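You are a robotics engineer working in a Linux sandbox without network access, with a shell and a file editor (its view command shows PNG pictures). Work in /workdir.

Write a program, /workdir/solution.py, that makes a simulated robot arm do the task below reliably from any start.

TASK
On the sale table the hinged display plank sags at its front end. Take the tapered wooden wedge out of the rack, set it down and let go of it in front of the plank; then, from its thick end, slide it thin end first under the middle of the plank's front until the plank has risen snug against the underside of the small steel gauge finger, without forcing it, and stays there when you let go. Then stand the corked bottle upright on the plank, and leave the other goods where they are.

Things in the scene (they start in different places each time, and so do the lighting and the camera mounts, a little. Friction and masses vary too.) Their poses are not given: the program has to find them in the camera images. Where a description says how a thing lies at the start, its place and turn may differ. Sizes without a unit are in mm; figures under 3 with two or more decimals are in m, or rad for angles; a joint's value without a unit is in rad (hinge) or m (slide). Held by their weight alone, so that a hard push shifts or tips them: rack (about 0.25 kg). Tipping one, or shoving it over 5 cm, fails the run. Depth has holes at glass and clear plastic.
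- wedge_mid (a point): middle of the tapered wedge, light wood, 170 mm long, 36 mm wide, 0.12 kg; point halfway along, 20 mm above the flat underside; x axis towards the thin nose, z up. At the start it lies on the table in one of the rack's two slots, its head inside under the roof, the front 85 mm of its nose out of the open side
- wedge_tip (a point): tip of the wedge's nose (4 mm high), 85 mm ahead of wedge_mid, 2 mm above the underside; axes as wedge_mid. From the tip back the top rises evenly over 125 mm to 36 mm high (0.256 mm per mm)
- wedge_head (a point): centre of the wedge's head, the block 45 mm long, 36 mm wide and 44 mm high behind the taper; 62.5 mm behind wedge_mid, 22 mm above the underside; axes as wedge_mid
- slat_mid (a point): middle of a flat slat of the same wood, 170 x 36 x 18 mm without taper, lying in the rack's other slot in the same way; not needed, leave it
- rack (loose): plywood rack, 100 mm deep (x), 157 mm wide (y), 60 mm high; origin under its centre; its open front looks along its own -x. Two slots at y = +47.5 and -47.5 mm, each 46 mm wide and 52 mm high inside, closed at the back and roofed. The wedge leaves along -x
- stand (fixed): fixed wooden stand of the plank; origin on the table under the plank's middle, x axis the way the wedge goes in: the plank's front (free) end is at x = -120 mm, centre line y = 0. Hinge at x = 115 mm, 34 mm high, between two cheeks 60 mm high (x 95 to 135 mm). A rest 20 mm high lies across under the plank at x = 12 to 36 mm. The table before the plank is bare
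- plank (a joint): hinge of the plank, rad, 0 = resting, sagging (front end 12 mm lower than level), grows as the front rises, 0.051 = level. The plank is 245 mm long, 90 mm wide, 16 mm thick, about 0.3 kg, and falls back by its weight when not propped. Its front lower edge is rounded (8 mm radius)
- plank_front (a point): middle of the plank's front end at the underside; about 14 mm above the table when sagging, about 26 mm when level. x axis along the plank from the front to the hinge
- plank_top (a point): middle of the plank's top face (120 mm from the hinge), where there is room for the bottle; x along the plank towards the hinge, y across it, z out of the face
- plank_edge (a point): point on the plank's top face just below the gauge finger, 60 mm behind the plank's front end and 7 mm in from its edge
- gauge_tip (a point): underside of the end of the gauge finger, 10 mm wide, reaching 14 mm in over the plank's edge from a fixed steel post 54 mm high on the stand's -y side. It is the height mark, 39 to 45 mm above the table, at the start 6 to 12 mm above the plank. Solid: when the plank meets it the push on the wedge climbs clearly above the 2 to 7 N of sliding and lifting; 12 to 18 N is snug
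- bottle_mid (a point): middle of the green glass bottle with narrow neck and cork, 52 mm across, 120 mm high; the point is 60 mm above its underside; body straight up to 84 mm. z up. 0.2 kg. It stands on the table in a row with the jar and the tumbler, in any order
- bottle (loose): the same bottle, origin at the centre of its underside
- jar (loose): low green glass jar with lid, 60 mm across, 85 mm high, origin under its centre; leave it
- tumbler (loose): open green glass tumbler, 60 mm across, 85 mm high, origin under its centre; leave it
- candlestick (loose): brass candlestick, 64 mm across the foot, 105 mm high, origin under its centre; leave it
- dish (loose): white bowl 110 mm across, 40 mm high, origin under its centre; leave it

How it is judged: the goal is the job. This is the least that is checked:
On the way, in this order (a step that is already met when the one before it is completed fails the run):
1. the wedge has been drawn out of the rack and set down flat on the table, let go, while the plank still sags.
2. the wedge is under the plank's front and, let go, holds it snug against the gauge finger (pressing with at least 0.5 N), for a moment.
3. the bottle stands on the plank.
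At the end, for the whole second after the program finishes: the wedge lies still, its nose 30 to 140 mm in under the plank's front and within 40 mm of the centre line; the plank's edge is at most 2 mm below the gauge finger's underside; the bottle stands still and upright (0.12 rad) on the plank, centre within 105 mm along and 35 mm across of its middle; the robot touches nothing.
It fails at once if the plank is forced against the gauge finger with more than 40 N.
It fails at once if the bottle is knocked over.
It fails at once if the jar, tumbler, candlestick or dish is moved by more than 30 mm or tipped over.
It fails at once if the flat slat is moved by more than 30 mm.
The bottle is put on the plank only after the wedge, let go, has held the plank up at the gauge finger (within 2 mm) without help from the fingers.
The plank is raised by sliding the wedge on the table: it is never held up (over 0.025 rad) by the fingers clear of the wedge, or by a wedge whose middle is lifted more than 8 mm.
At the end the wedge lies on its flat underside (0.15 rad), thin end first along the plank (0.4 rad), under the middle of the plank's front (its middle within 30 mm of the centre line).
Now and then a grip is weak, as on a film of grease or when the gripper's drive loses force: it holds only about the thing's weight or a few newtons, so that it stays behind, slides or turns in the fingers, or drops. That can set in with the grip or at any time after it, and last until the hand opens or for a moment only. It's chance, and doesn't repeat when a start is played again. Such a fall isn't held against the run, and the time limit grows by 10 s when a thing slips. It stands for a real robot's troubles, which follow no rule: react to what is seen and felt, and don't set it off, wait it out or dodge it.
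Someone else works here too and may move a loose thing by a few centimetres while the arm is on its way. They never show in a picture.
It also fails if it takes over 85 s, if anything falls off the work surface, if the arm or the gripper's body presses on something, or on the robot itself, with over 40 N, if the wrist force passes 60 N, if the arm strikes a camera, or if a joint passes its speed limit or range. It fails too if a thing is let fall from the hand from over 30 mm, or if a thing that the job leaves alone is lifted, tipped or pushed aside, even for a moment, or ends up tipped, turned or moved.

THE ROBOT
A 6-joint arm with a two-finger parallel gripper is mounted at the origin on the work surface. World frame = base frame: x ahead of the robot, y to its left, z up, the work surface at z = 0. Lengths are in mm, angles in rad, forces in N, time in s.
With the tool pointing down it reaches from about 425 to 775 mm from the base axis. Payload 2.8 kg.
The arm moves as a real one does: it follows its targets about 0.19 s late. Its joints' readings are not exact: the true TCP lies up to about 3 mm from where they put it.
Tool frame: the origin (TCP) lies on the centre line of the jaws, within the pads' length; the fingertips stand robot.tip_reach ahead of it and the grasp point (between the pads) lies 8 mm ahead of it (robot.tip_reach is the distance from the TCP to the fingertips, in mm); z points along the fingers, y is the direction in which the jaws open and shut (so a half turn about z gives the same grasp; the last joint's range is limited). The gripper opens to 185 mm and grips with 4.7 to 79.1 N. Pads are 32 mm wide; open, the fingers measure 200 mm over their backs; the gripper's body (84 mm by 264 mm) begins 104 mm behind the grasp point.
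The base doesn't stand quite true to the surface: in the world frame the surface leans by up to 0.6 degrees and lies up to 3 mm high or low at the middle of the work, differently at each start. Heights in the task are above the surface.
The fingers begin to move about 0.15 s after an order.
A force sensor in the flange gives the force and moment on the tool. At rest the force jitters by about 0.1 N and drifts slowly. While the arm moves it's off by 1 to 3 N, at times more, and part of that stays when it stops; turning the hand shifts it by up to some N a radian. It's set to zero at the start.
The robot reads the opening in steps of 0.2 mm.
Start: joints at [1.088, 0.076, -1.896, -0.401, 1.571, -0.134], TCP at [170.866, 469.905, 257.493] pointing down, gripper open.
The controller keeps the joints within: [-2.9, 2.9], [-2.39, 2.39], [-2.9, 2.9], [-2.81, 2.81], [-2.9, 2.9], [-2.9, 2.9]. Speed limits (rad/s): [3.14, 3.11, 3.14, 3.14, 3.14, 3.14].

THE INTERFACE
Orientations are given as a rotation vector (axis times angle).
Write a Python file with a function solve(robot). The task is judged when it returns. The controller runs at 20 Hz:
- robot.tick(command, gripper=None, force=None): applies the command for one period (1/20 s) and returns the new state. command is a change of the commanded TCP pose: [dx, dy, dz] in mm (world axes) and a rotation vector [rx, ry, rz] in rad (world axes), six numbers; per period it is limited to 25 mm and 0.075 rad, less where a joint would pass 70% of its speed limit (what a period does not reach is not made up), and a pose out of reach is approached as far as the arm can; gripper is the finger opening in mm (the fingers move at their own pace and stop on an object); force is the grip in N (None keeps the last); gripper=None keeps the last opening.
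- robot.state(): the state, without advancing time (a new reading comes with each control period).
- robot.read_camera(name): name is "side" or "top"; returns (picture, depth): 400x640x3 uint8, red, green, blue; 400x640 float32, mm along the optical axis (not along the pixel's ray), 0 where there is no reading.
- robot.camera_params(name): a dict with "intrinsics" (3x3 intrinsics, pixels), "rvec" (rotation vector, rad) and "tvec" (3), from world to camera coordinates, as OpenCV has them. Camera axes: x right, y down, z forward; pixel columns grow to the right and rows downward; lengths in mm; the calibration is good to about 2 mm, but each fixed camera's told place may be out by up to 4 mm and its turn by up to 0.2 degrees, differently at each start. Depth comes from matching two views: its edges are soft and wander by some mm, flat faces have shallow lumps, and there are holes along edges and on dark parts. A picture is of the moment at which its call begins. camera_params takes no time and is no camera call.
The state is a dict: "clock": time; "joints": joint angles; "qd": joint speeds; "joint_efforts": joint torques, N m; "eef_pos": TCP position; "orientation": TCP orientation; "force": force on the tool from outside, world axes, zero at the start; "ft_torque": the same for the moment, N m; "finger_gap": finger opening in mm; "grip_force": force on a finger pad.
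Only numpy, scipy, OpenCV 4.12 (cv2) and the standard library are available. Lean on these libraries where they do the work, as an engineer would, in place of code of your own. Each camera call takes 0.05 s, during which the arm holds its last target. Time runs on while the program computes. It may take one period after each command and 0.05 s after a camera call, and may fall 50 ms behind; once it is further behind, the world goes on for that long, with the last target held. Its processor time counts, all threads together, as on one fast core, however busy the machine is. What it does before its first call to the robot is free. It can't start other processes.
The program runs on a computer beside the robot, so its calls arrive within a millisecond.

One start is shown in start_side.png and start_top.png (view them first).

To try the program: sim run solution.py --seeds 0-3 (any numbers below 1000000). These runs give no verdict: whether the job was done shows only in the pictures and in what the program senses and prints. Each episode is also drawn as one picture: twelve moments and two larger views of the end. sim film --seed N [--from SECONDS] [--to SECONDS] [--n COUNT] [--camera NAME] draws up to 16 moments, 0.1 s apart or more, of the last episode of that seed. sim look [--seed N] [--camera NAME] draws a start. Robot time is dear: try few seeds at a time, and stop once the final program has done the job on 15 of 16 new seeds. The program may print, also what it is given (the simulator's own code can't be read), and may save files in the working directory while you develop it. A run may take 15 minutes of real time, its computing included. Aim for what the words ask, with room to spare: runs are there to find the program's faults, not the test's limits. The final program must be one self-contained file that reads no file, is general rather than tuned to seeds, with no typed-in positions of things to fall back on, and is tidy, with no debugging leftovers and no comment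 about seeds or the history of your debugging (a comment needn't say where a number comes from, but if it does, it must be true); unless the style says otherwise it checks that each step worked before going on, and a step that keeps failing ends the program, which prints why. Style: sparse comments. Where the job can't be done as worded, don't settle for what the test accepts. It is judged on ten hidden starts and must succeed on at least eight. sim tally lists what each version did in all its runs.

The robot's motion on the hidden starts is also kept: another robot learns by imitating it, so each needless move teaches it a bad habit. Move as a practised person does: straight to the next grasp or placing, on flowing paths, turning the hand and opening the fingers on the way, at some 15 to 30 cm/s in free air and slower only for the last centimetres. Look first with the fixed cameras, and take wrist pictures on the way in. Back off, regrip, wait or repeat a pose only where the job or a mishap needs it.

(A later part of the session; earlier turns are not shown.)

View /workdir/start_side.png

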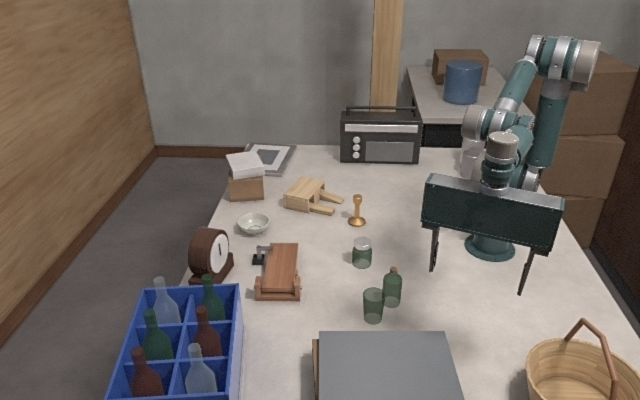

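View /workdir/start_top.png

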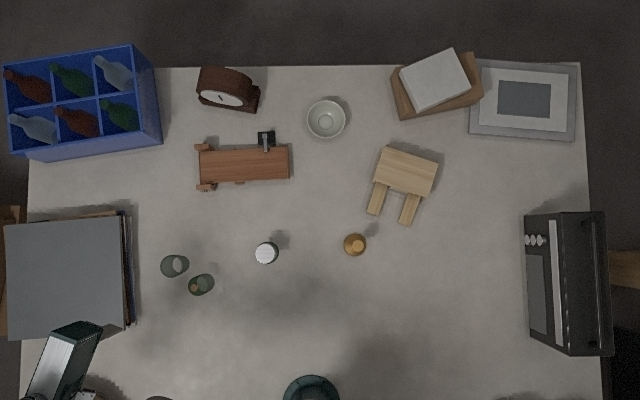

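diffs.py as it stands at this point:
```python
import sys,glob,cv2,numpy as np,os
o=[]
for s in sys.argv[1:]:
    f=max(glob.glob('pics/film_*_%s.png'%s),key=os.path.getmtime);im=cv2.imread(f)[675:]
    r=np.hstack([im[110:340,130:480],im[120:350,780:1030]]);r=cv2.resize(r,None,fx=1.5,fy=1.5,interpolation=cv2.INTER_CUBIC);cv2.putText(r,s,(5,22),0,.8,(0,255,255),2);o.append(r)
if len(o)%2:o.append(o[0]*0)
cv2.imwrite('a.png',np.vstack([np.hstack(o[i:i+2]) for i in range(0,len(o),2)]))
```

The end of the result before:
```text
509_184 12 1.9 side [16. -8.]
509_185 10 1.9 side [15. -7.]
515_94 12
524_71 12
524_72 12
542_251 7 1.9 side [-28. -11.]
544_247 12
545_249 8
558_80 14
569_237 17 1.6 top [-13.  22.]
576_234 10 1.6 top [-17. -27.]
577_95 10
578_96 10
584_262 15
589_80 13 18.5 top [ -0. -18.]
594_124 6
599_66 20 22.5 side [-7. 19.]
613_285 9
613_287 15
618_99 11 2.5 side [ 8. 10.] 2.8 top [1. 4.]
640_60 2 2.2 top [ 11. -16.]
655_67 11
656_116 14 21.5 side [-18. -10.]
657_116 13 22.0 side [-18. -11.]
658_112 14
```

```bash
cd /workdir && md5sum solution.py; sim run solution.py --seeds 500-503 | grep -v drawn; sim tally | tail -1; python3 diffs.py 500 501 502 503
```

View /workdir/a.png

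```text
de62d38a793d1f103c550b103015de41  solution.py
seed 500: ran (34.8 s, 0.45 s of it while the program computed)
  peaks (forces smoothed over 0.04 s; joint_speed as a share of its limit): {'wrist_N': 13.56, 'joint_speed': 0.37}; upsets: ['bottle was moved 22 mm at 26.3 s']
seed 501: ran (24.37 s, 0.37 s of it while the program computed)
  peaks (forces smoothed over 0.04 s; joint_speed as a share of its limit): {'wrist_N': 14.15, 'joint_speed': 0.35}
seed 502: ran (25.5 s, 0.35 s of it while the program computed)
  peaks (forces smoothed over 0.04 s; joint_speed as a share of its limit): {'wrist_N': 16.0, 'joint_speed': 0.37}; upsets: ['bottle was moved 20 mm at 1.1 s']
seed 503: ran (29.93 s, 0.43 s of it while the program computed)
  peaks (forces smoothed over 0.04 s; joint_speed as a share of its limit): {'wrist_N': 14.34, 'joint_speed': 0.41}
4 run
version 27, solution.py as it stands: 4 runs, on seeds 500-503; peak wrist force 16 N, highest fall 3 mm, largest shift of a thing to be left alone 0 mm
```

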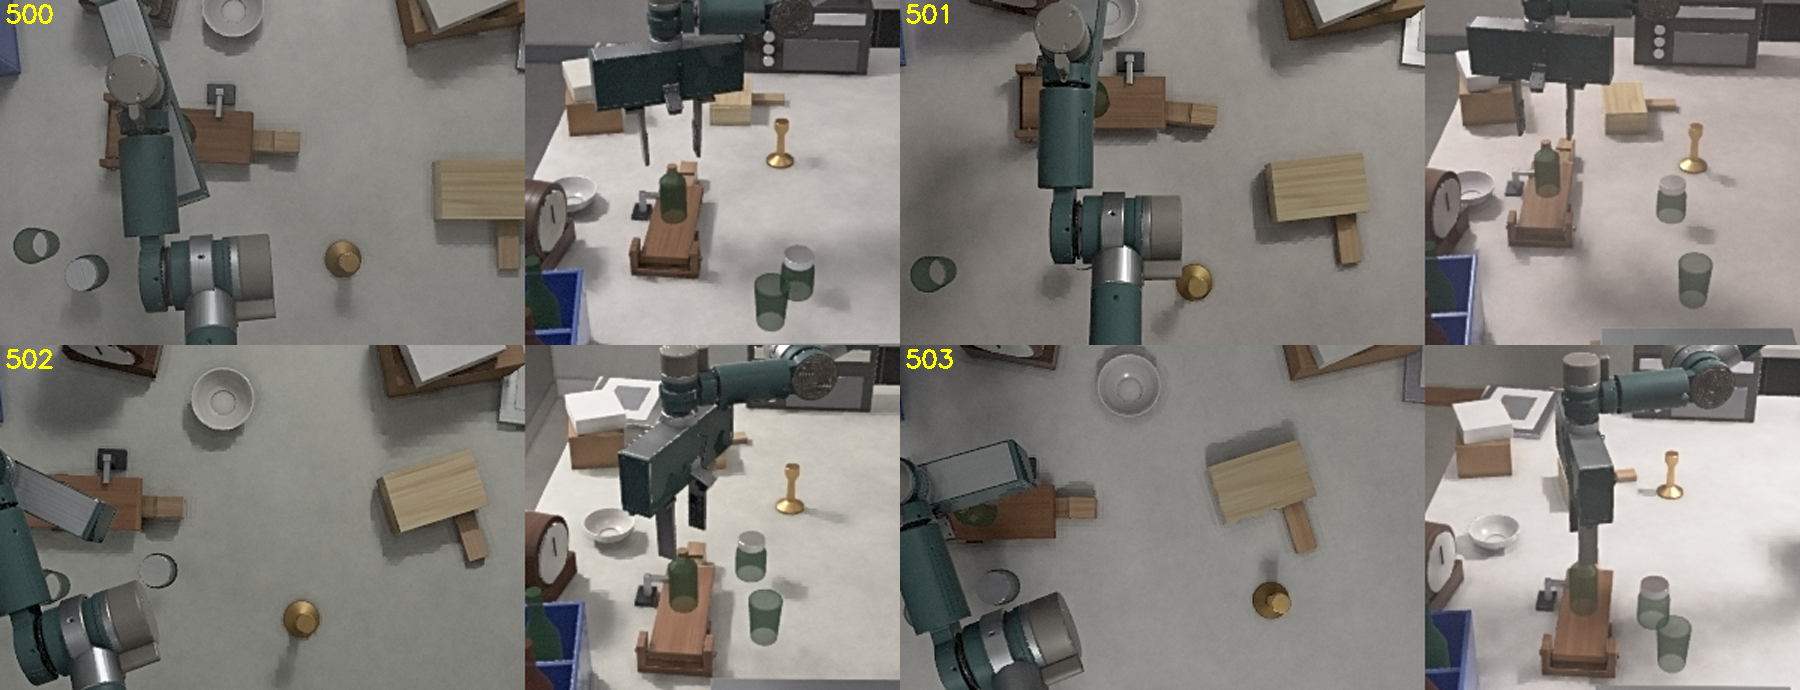

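```bash
cd /workdir && cp $(sim film --seed 500 --from 4.5 --to 18 --n 16 --camera top | awk '{print $2}') b.png; sim run solution.py --seeds 504-507 | grep -v drawn; sim tally | tail -1; python3 diffs.py 504 505 506 507
```

View /workdir/b.png

View /workdir/a.png

```text
seed 504: ran (24.42 s, 0.17 s of it while the program computed)
  peaks (forces smoothed over 0.04 s; joint_speed as a share of its limit): {'wrist_N': 13.62, 'joint_speed': 0.34}
seed 505: ran (23.14 s, 0.24 s of it while the program computed)
  peaks (forces smoothed over 0.04 s; joint_speed as a share of its limit): {'wrist_N': 14.0, 'joint_speed': 0.37}
seed 506: ran (26.05 s, 0.3 s of it while the program computed)
  peaks (forces smoothed over 0.04 s; joint_speed as a share of its limit): {'wrist_N': 13.07, 'joint_speed': 0.39}; upsets: ['bottle was moved 34 mm at 1.5 s']
seed 507: ran (30.58 s, 0.23 s of it while the program computed)
  peaks (forces smoothed over 0.04 s; joint_speed as a share of its limit): {'wrist_N': 14.91, 'joint_speed': 0.39}
4 run
version 27, solution.py as it stands: 8 runs, on seeds 500-507; peak wrist force 16 N, highest fall 3 mm, largest shift of a thing to be left alone 0 mm
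```

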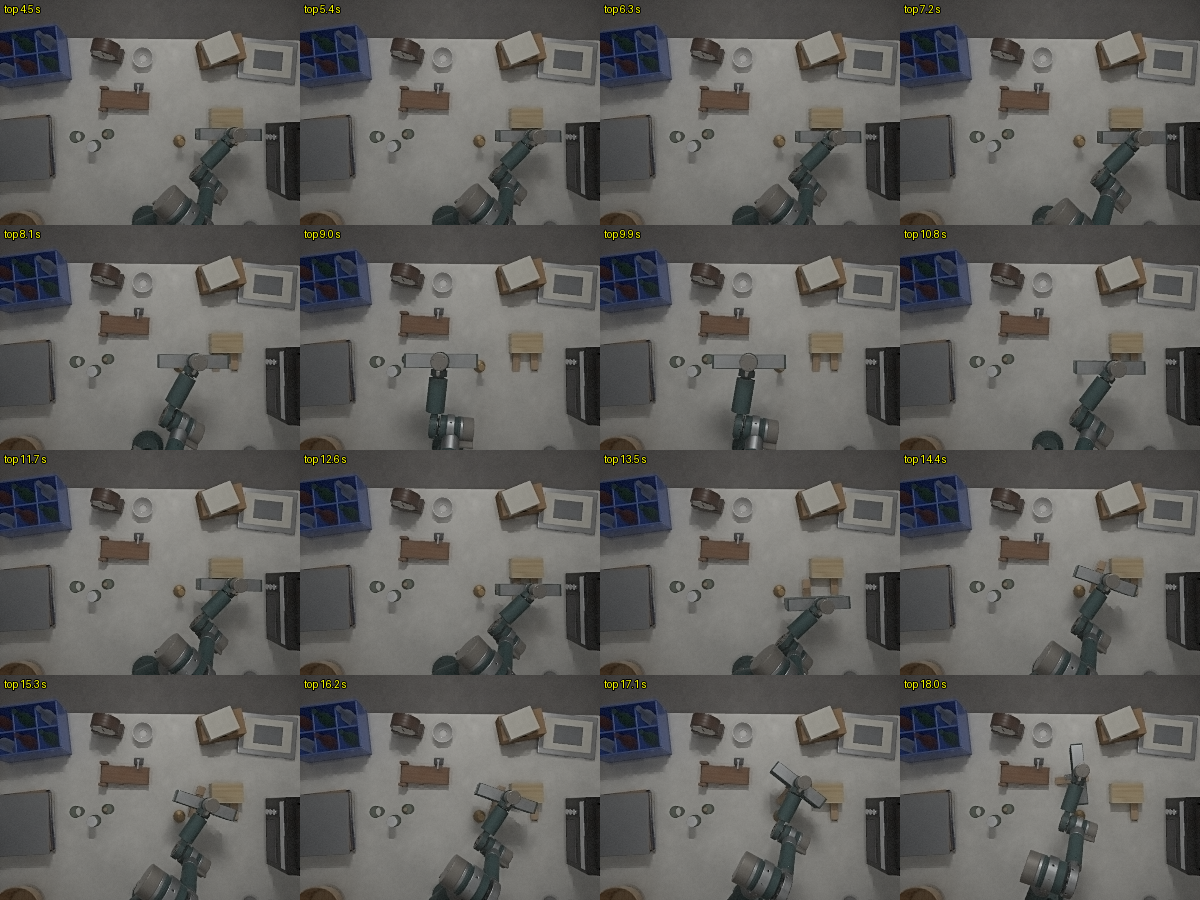

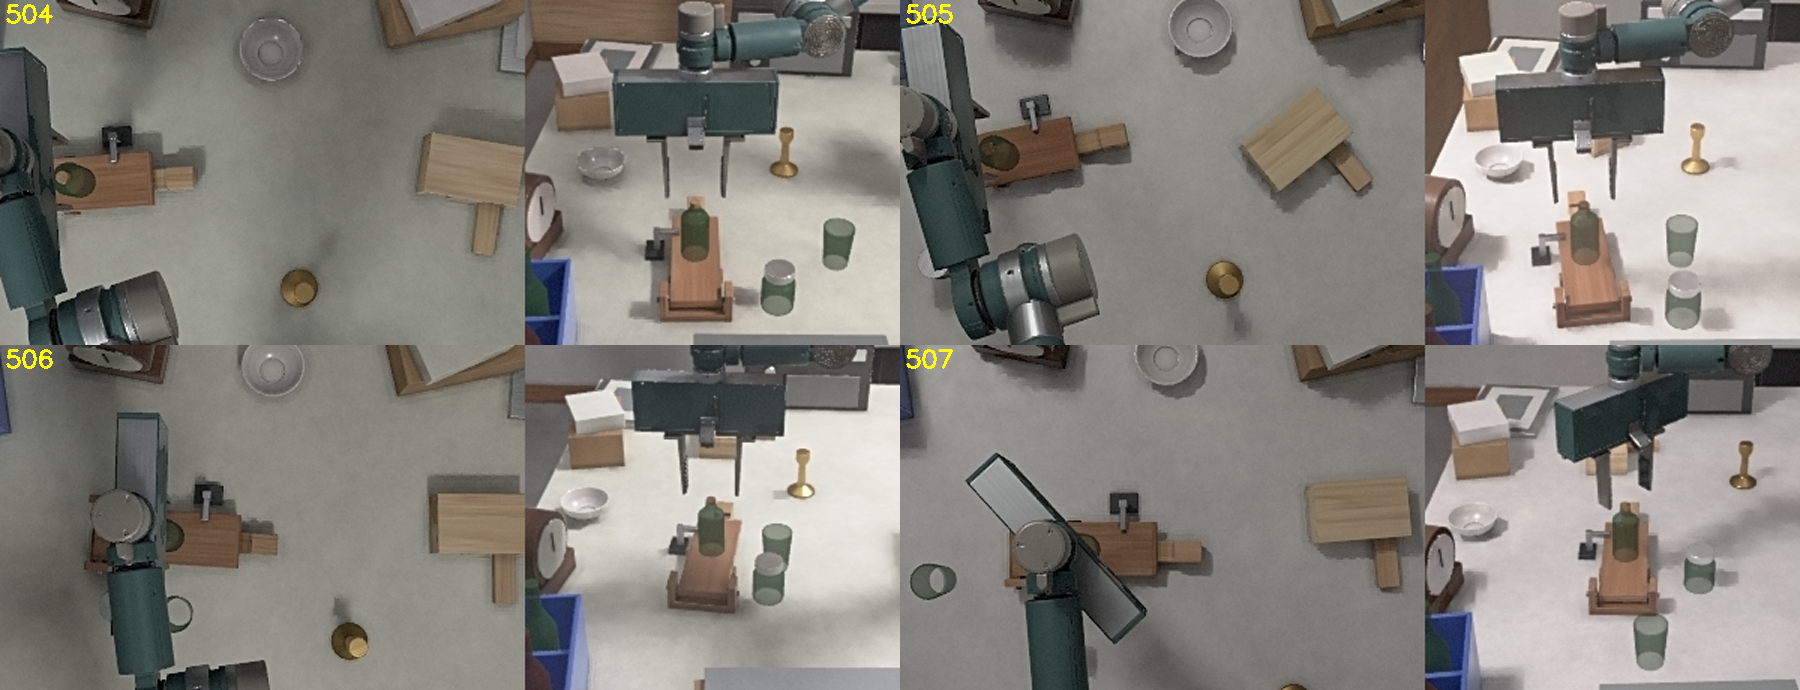

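```bash
cd /workdir && sim run solution.py --seeds 508-511 | grep -v drawn; sim tally | tail -1; python3 diffs.py 508 509 510 511
```

View /workdir/a.png

```text
seed 508: ran (27.87 s, 0.27 s of it while the program computed)
  peaks (forces smoothed over 0.04 s; joint_speed as a share of its limit): {'wrist_N': 13.89, 'joint_speed': 0.39}; upsets: ['bottle was moved 34 mm at 19.6 s']
seed 509: ran (24.05 s, 0.3 s of it while the program computed)
  peaks (forces smoothed over 0.04 s; joint_speed as a share of its limit): {'wrist_N': 14.42, 'joint_speed': 0.39}
seed 510: ran (24.17 s, 0.52 s of it while the program computed)
  peaks (forces smoothed over 0.04 s; joint_speed as a share of its limit): {'wrist_N': 14.69, 'joint_speed': 0.38}
seed 511: ran (27.82 s, 1.42 s of it while the program computed)
  peaks (forces smoothed over 0.04 s; joint_speed as a share of its limit): {'wrist_N': 15.22, 'joint_speed': 0.37}
4 run
version 27, solution.py as it stands: 12 runs, on seeds 500-511; peak wrist force 16 N, highest fall 3 mm, largest shift of a thing to be left alone 0 mm
```

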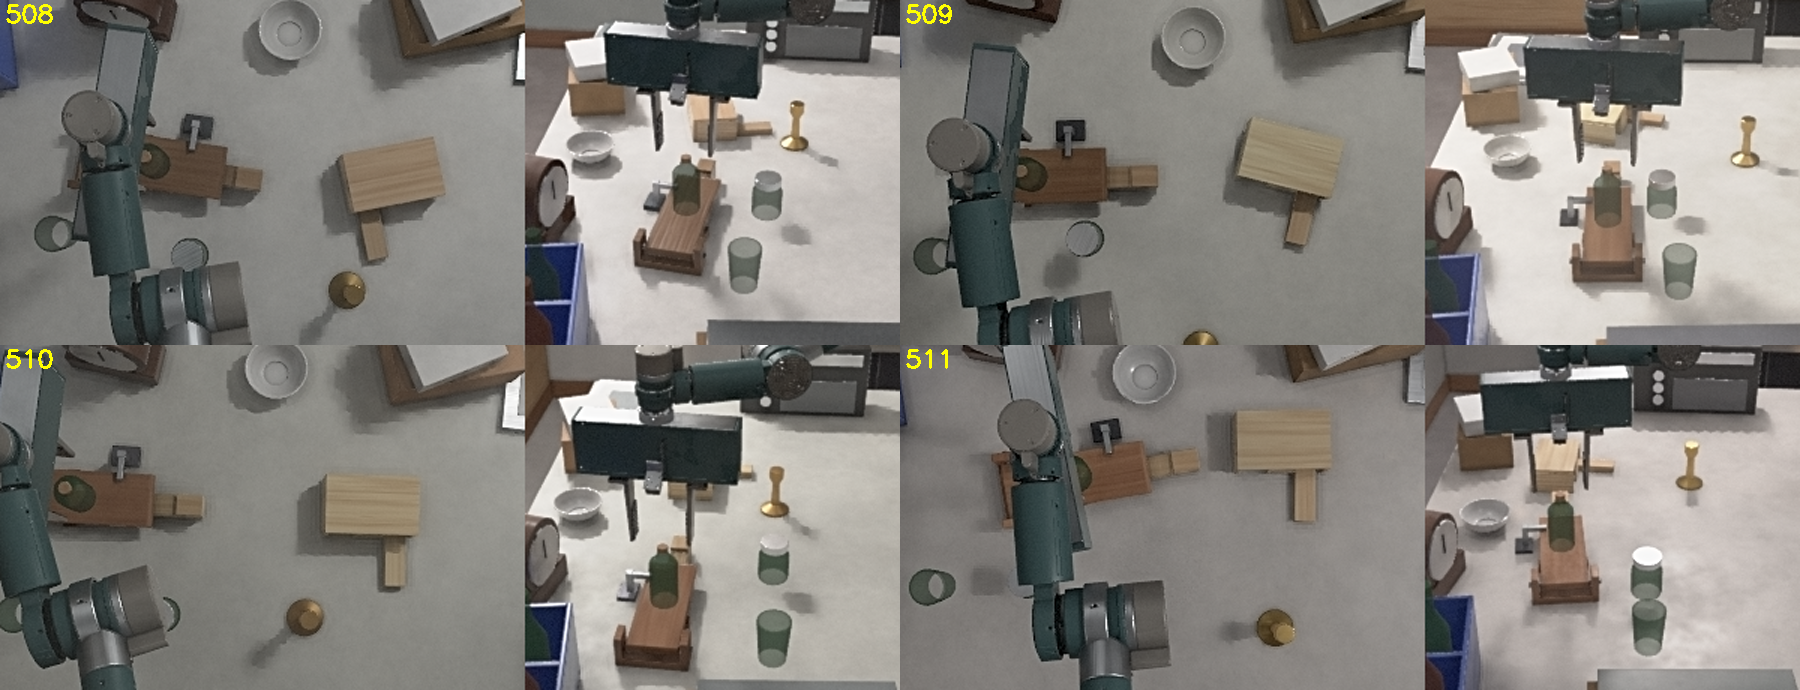

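```bash
cd /workdir && sim run solution.py --seeds 512-515 | grep -v drawn; sim tally | tail -1; python3 diffs.py 512 513 514 515; md5sum solution.py; grep -n '#' solution.py | grep -v '# ----'; grep -n 'open(\|print(\|import' solution.py | grep -v 'arm.open\|def open'
```

View /workdir/a.png

```text
seed 512: ran (25.72 s, 0.38 s of it while the program computed)
  peaks (forces smoothed over 0.04 s; joint_speed as a share of its limit): {'wrist_N': 13.78, 'joint_speed': 0.44}
seed 513: ran (25.07 s, 0.72 s of it while the program computed)
  peaks (forces smoothed over 0.04 s; joint_speed as a share of its limit): {'wrist_N': 15.7, 'joint_speed': 0.38}; upsets: ['bottle was moved 31 mm at 2.1 s']
seed 514: ran (10.57 s, 0.27 s of it while the program computed)
  peaks (forces smoothed over 0.04 s; joint_speed as a share of its limit): {'wrist_N': 36.29, 'joint_speed': 0.24}
  printed:
    Stopped: the hand cannot get to its place
seed 515: ran (27.37 s, 0.33 s of it while the program computed)
  peaks (forces smoothed over 0.04 s; joint_speed as a share of its limit): {'wrist_N': 14.63, 'joint_speed': 0.37}
4 run
version 27, solution.py as it stands: 16 runs, on seeds 500-515; peak wrist force 36 N, highest fall 3 mm, largest shift of a thing to be left alone 0 mm
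de62d38a793d1f103c550b103015de41  solution.py
20:BODY_TOP, WRIST_CAP = 229.4, 344.5      # flat faces of the hand, above the fingertips
24:FRONT = -120                            # the plank's front end, along the stand
27:NOSE_HEIGHT, HEAD_HEIGHT, BOTTLE_HEIGHT = 4.5, 22, 58       # of the fingertips
28:HEAD_X, PUSH_X = -64, -101              # the hand along the wedge, gripping and pushing
29:FREE_DEPTH = 68                         # the nose goes in this far before the gauge can be met
31:STIFFNESS = 3.5                         # of the arm against the push, N/mm
103:# Convex parts, whose outlines are matched to the pictures.
125:        # Fit the table's plane and shear the frame so that z is the height above it.
367:# What moves is a set of upright cylinders (x, y, bottom, radius, length) in the hand's frame.
417:    # Close to either end no more room is asked for than there is.
541:        self.offset = np.zeros(3)           # robot coordinates minus scene coordinates
548:        self.unloaded = self.force()        # the reading before the last grip
622:        self.forces.extend([self.force()] * 16)     # a load that was let go is no bump
659:            extra = min(behind, DT / 2)         # make up the period that a picture costs
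701:        # Bring the side camera into line with the top one.
901:    # The wedge, from the rack to the plank.
938:        room[np.any((x > FRONT) & (abs(y) < 45), axis=(1, 2))] = -10      # too thick to go under yet
999:        if inside:                          # bare table where the nose should be
1069:    # The wedge, under the plank.
1121:        arm.guard_from = arm.clock + 1.0     # the push falling away is no bump
1146:        under_way = deque(maxlen=5)         # steps that the lagging arm has yet to make
1156:            if gripping:                    # let the table, not the fingers, bear the plank
1162:    # The bottle.
6:from collections import deque
7:from itertools import product
9:import cv2
10:import numpy as np
11:from scipy.interpolate import BSpline
12:from scipy.ndimage import gaussian_filter1d
13:from scipy.optimize import least_squares
14:from scipy.spatial.transform import Rotation
1234:        print("Stopped:", reason)
```

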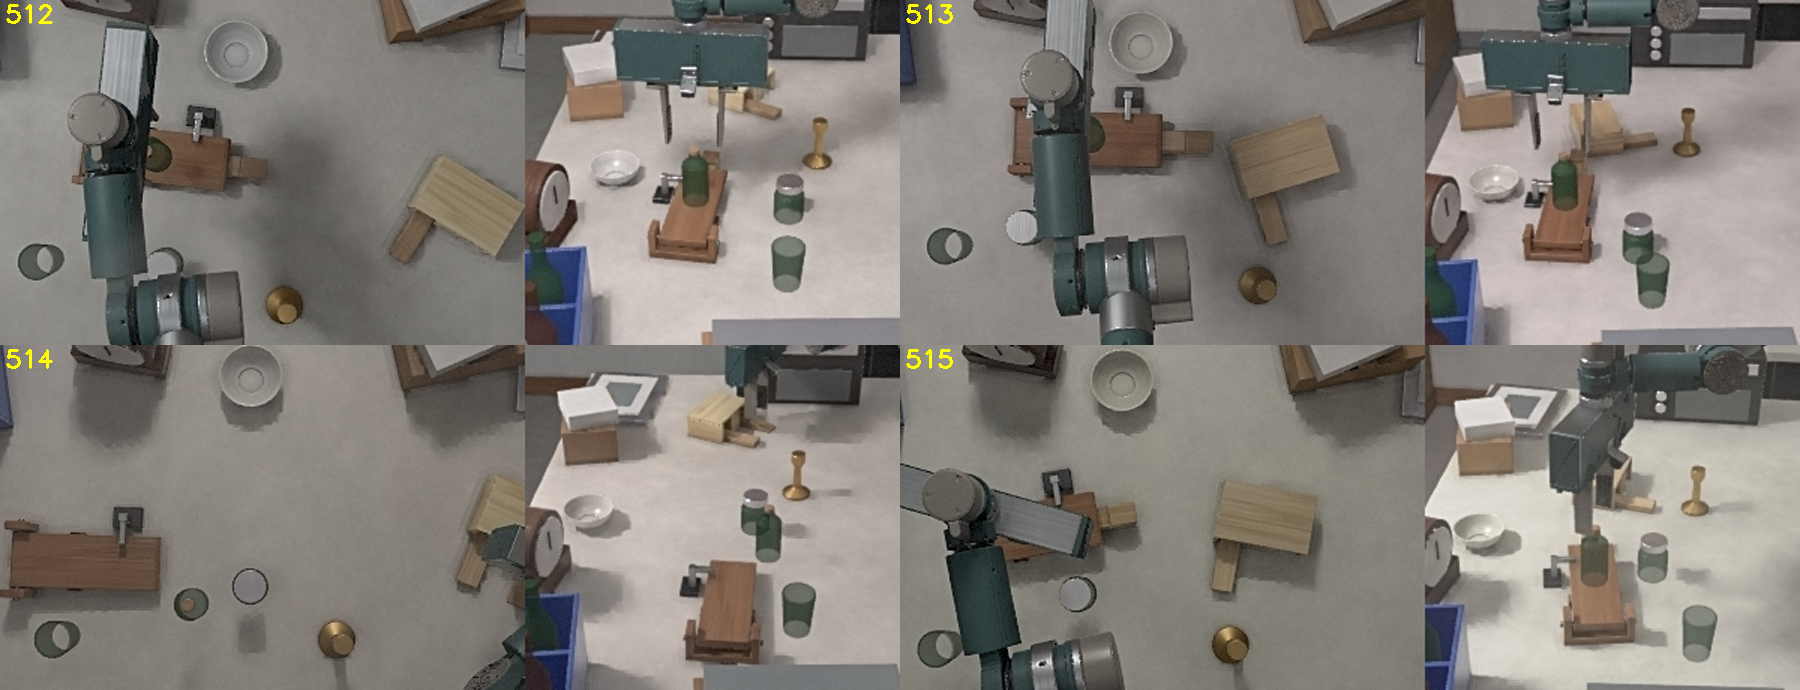

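```bash
cd /workdir && python3 - $(sim film --seed 514 --from 3.5 --to 10.5 --n 16 --camera side | awk '{print $2}') <<'E'
import cv2,numpy as np,sys,glob,os
im=cv2.imread(sys.argv[1]);o=[]
for k in range(16):
    r,c=divmod(k,4);t=im[r*225:(r+1)*225,c*300:(c+1)*300];x=cv2.resize(t[30:120,125:225],(300,270),interpolation=cv2.INTER_CUBIC);x[:16,:70]=t[:16,:70];o.append(x)
f=cv2.imread(max(glob.glob('pics/film_*_514.png'),key=os.path.getmtime))[675:]
cv2.imwrite('a.png',np.vstack([np.hstack(o[i:i+4]) for i in range(0,16,4)]+[f]))
E
```

View /workdir/a.png

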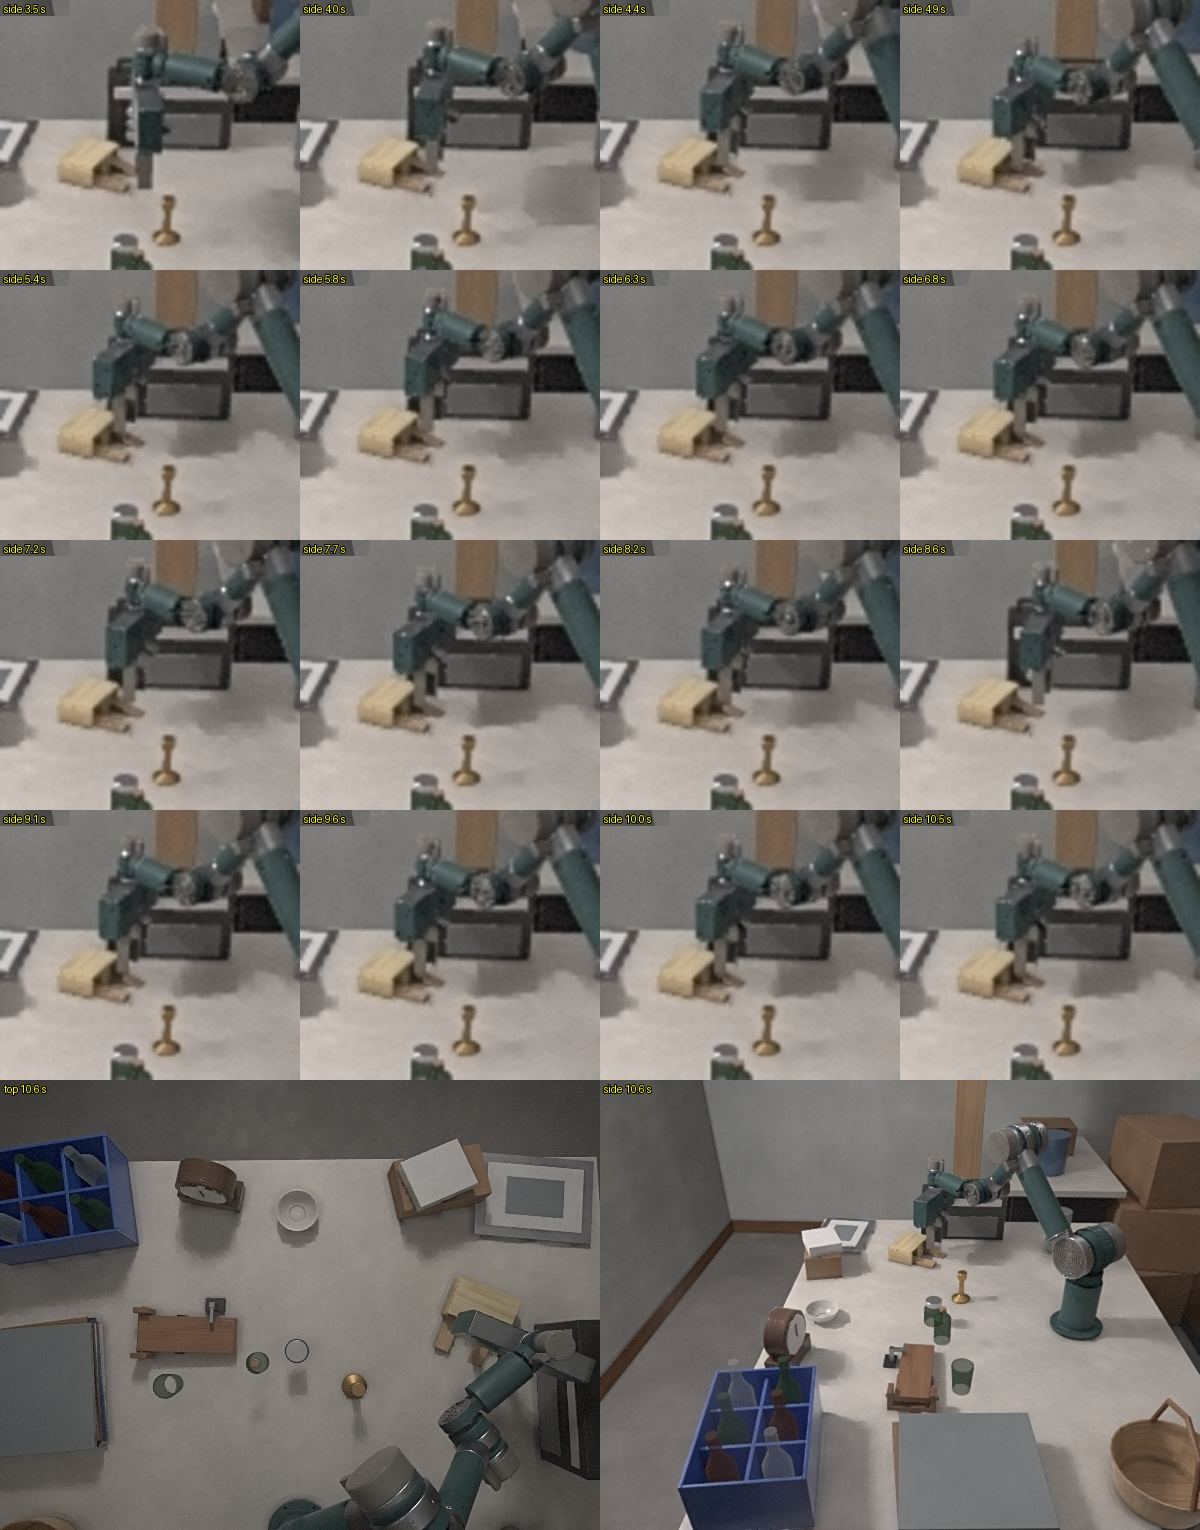

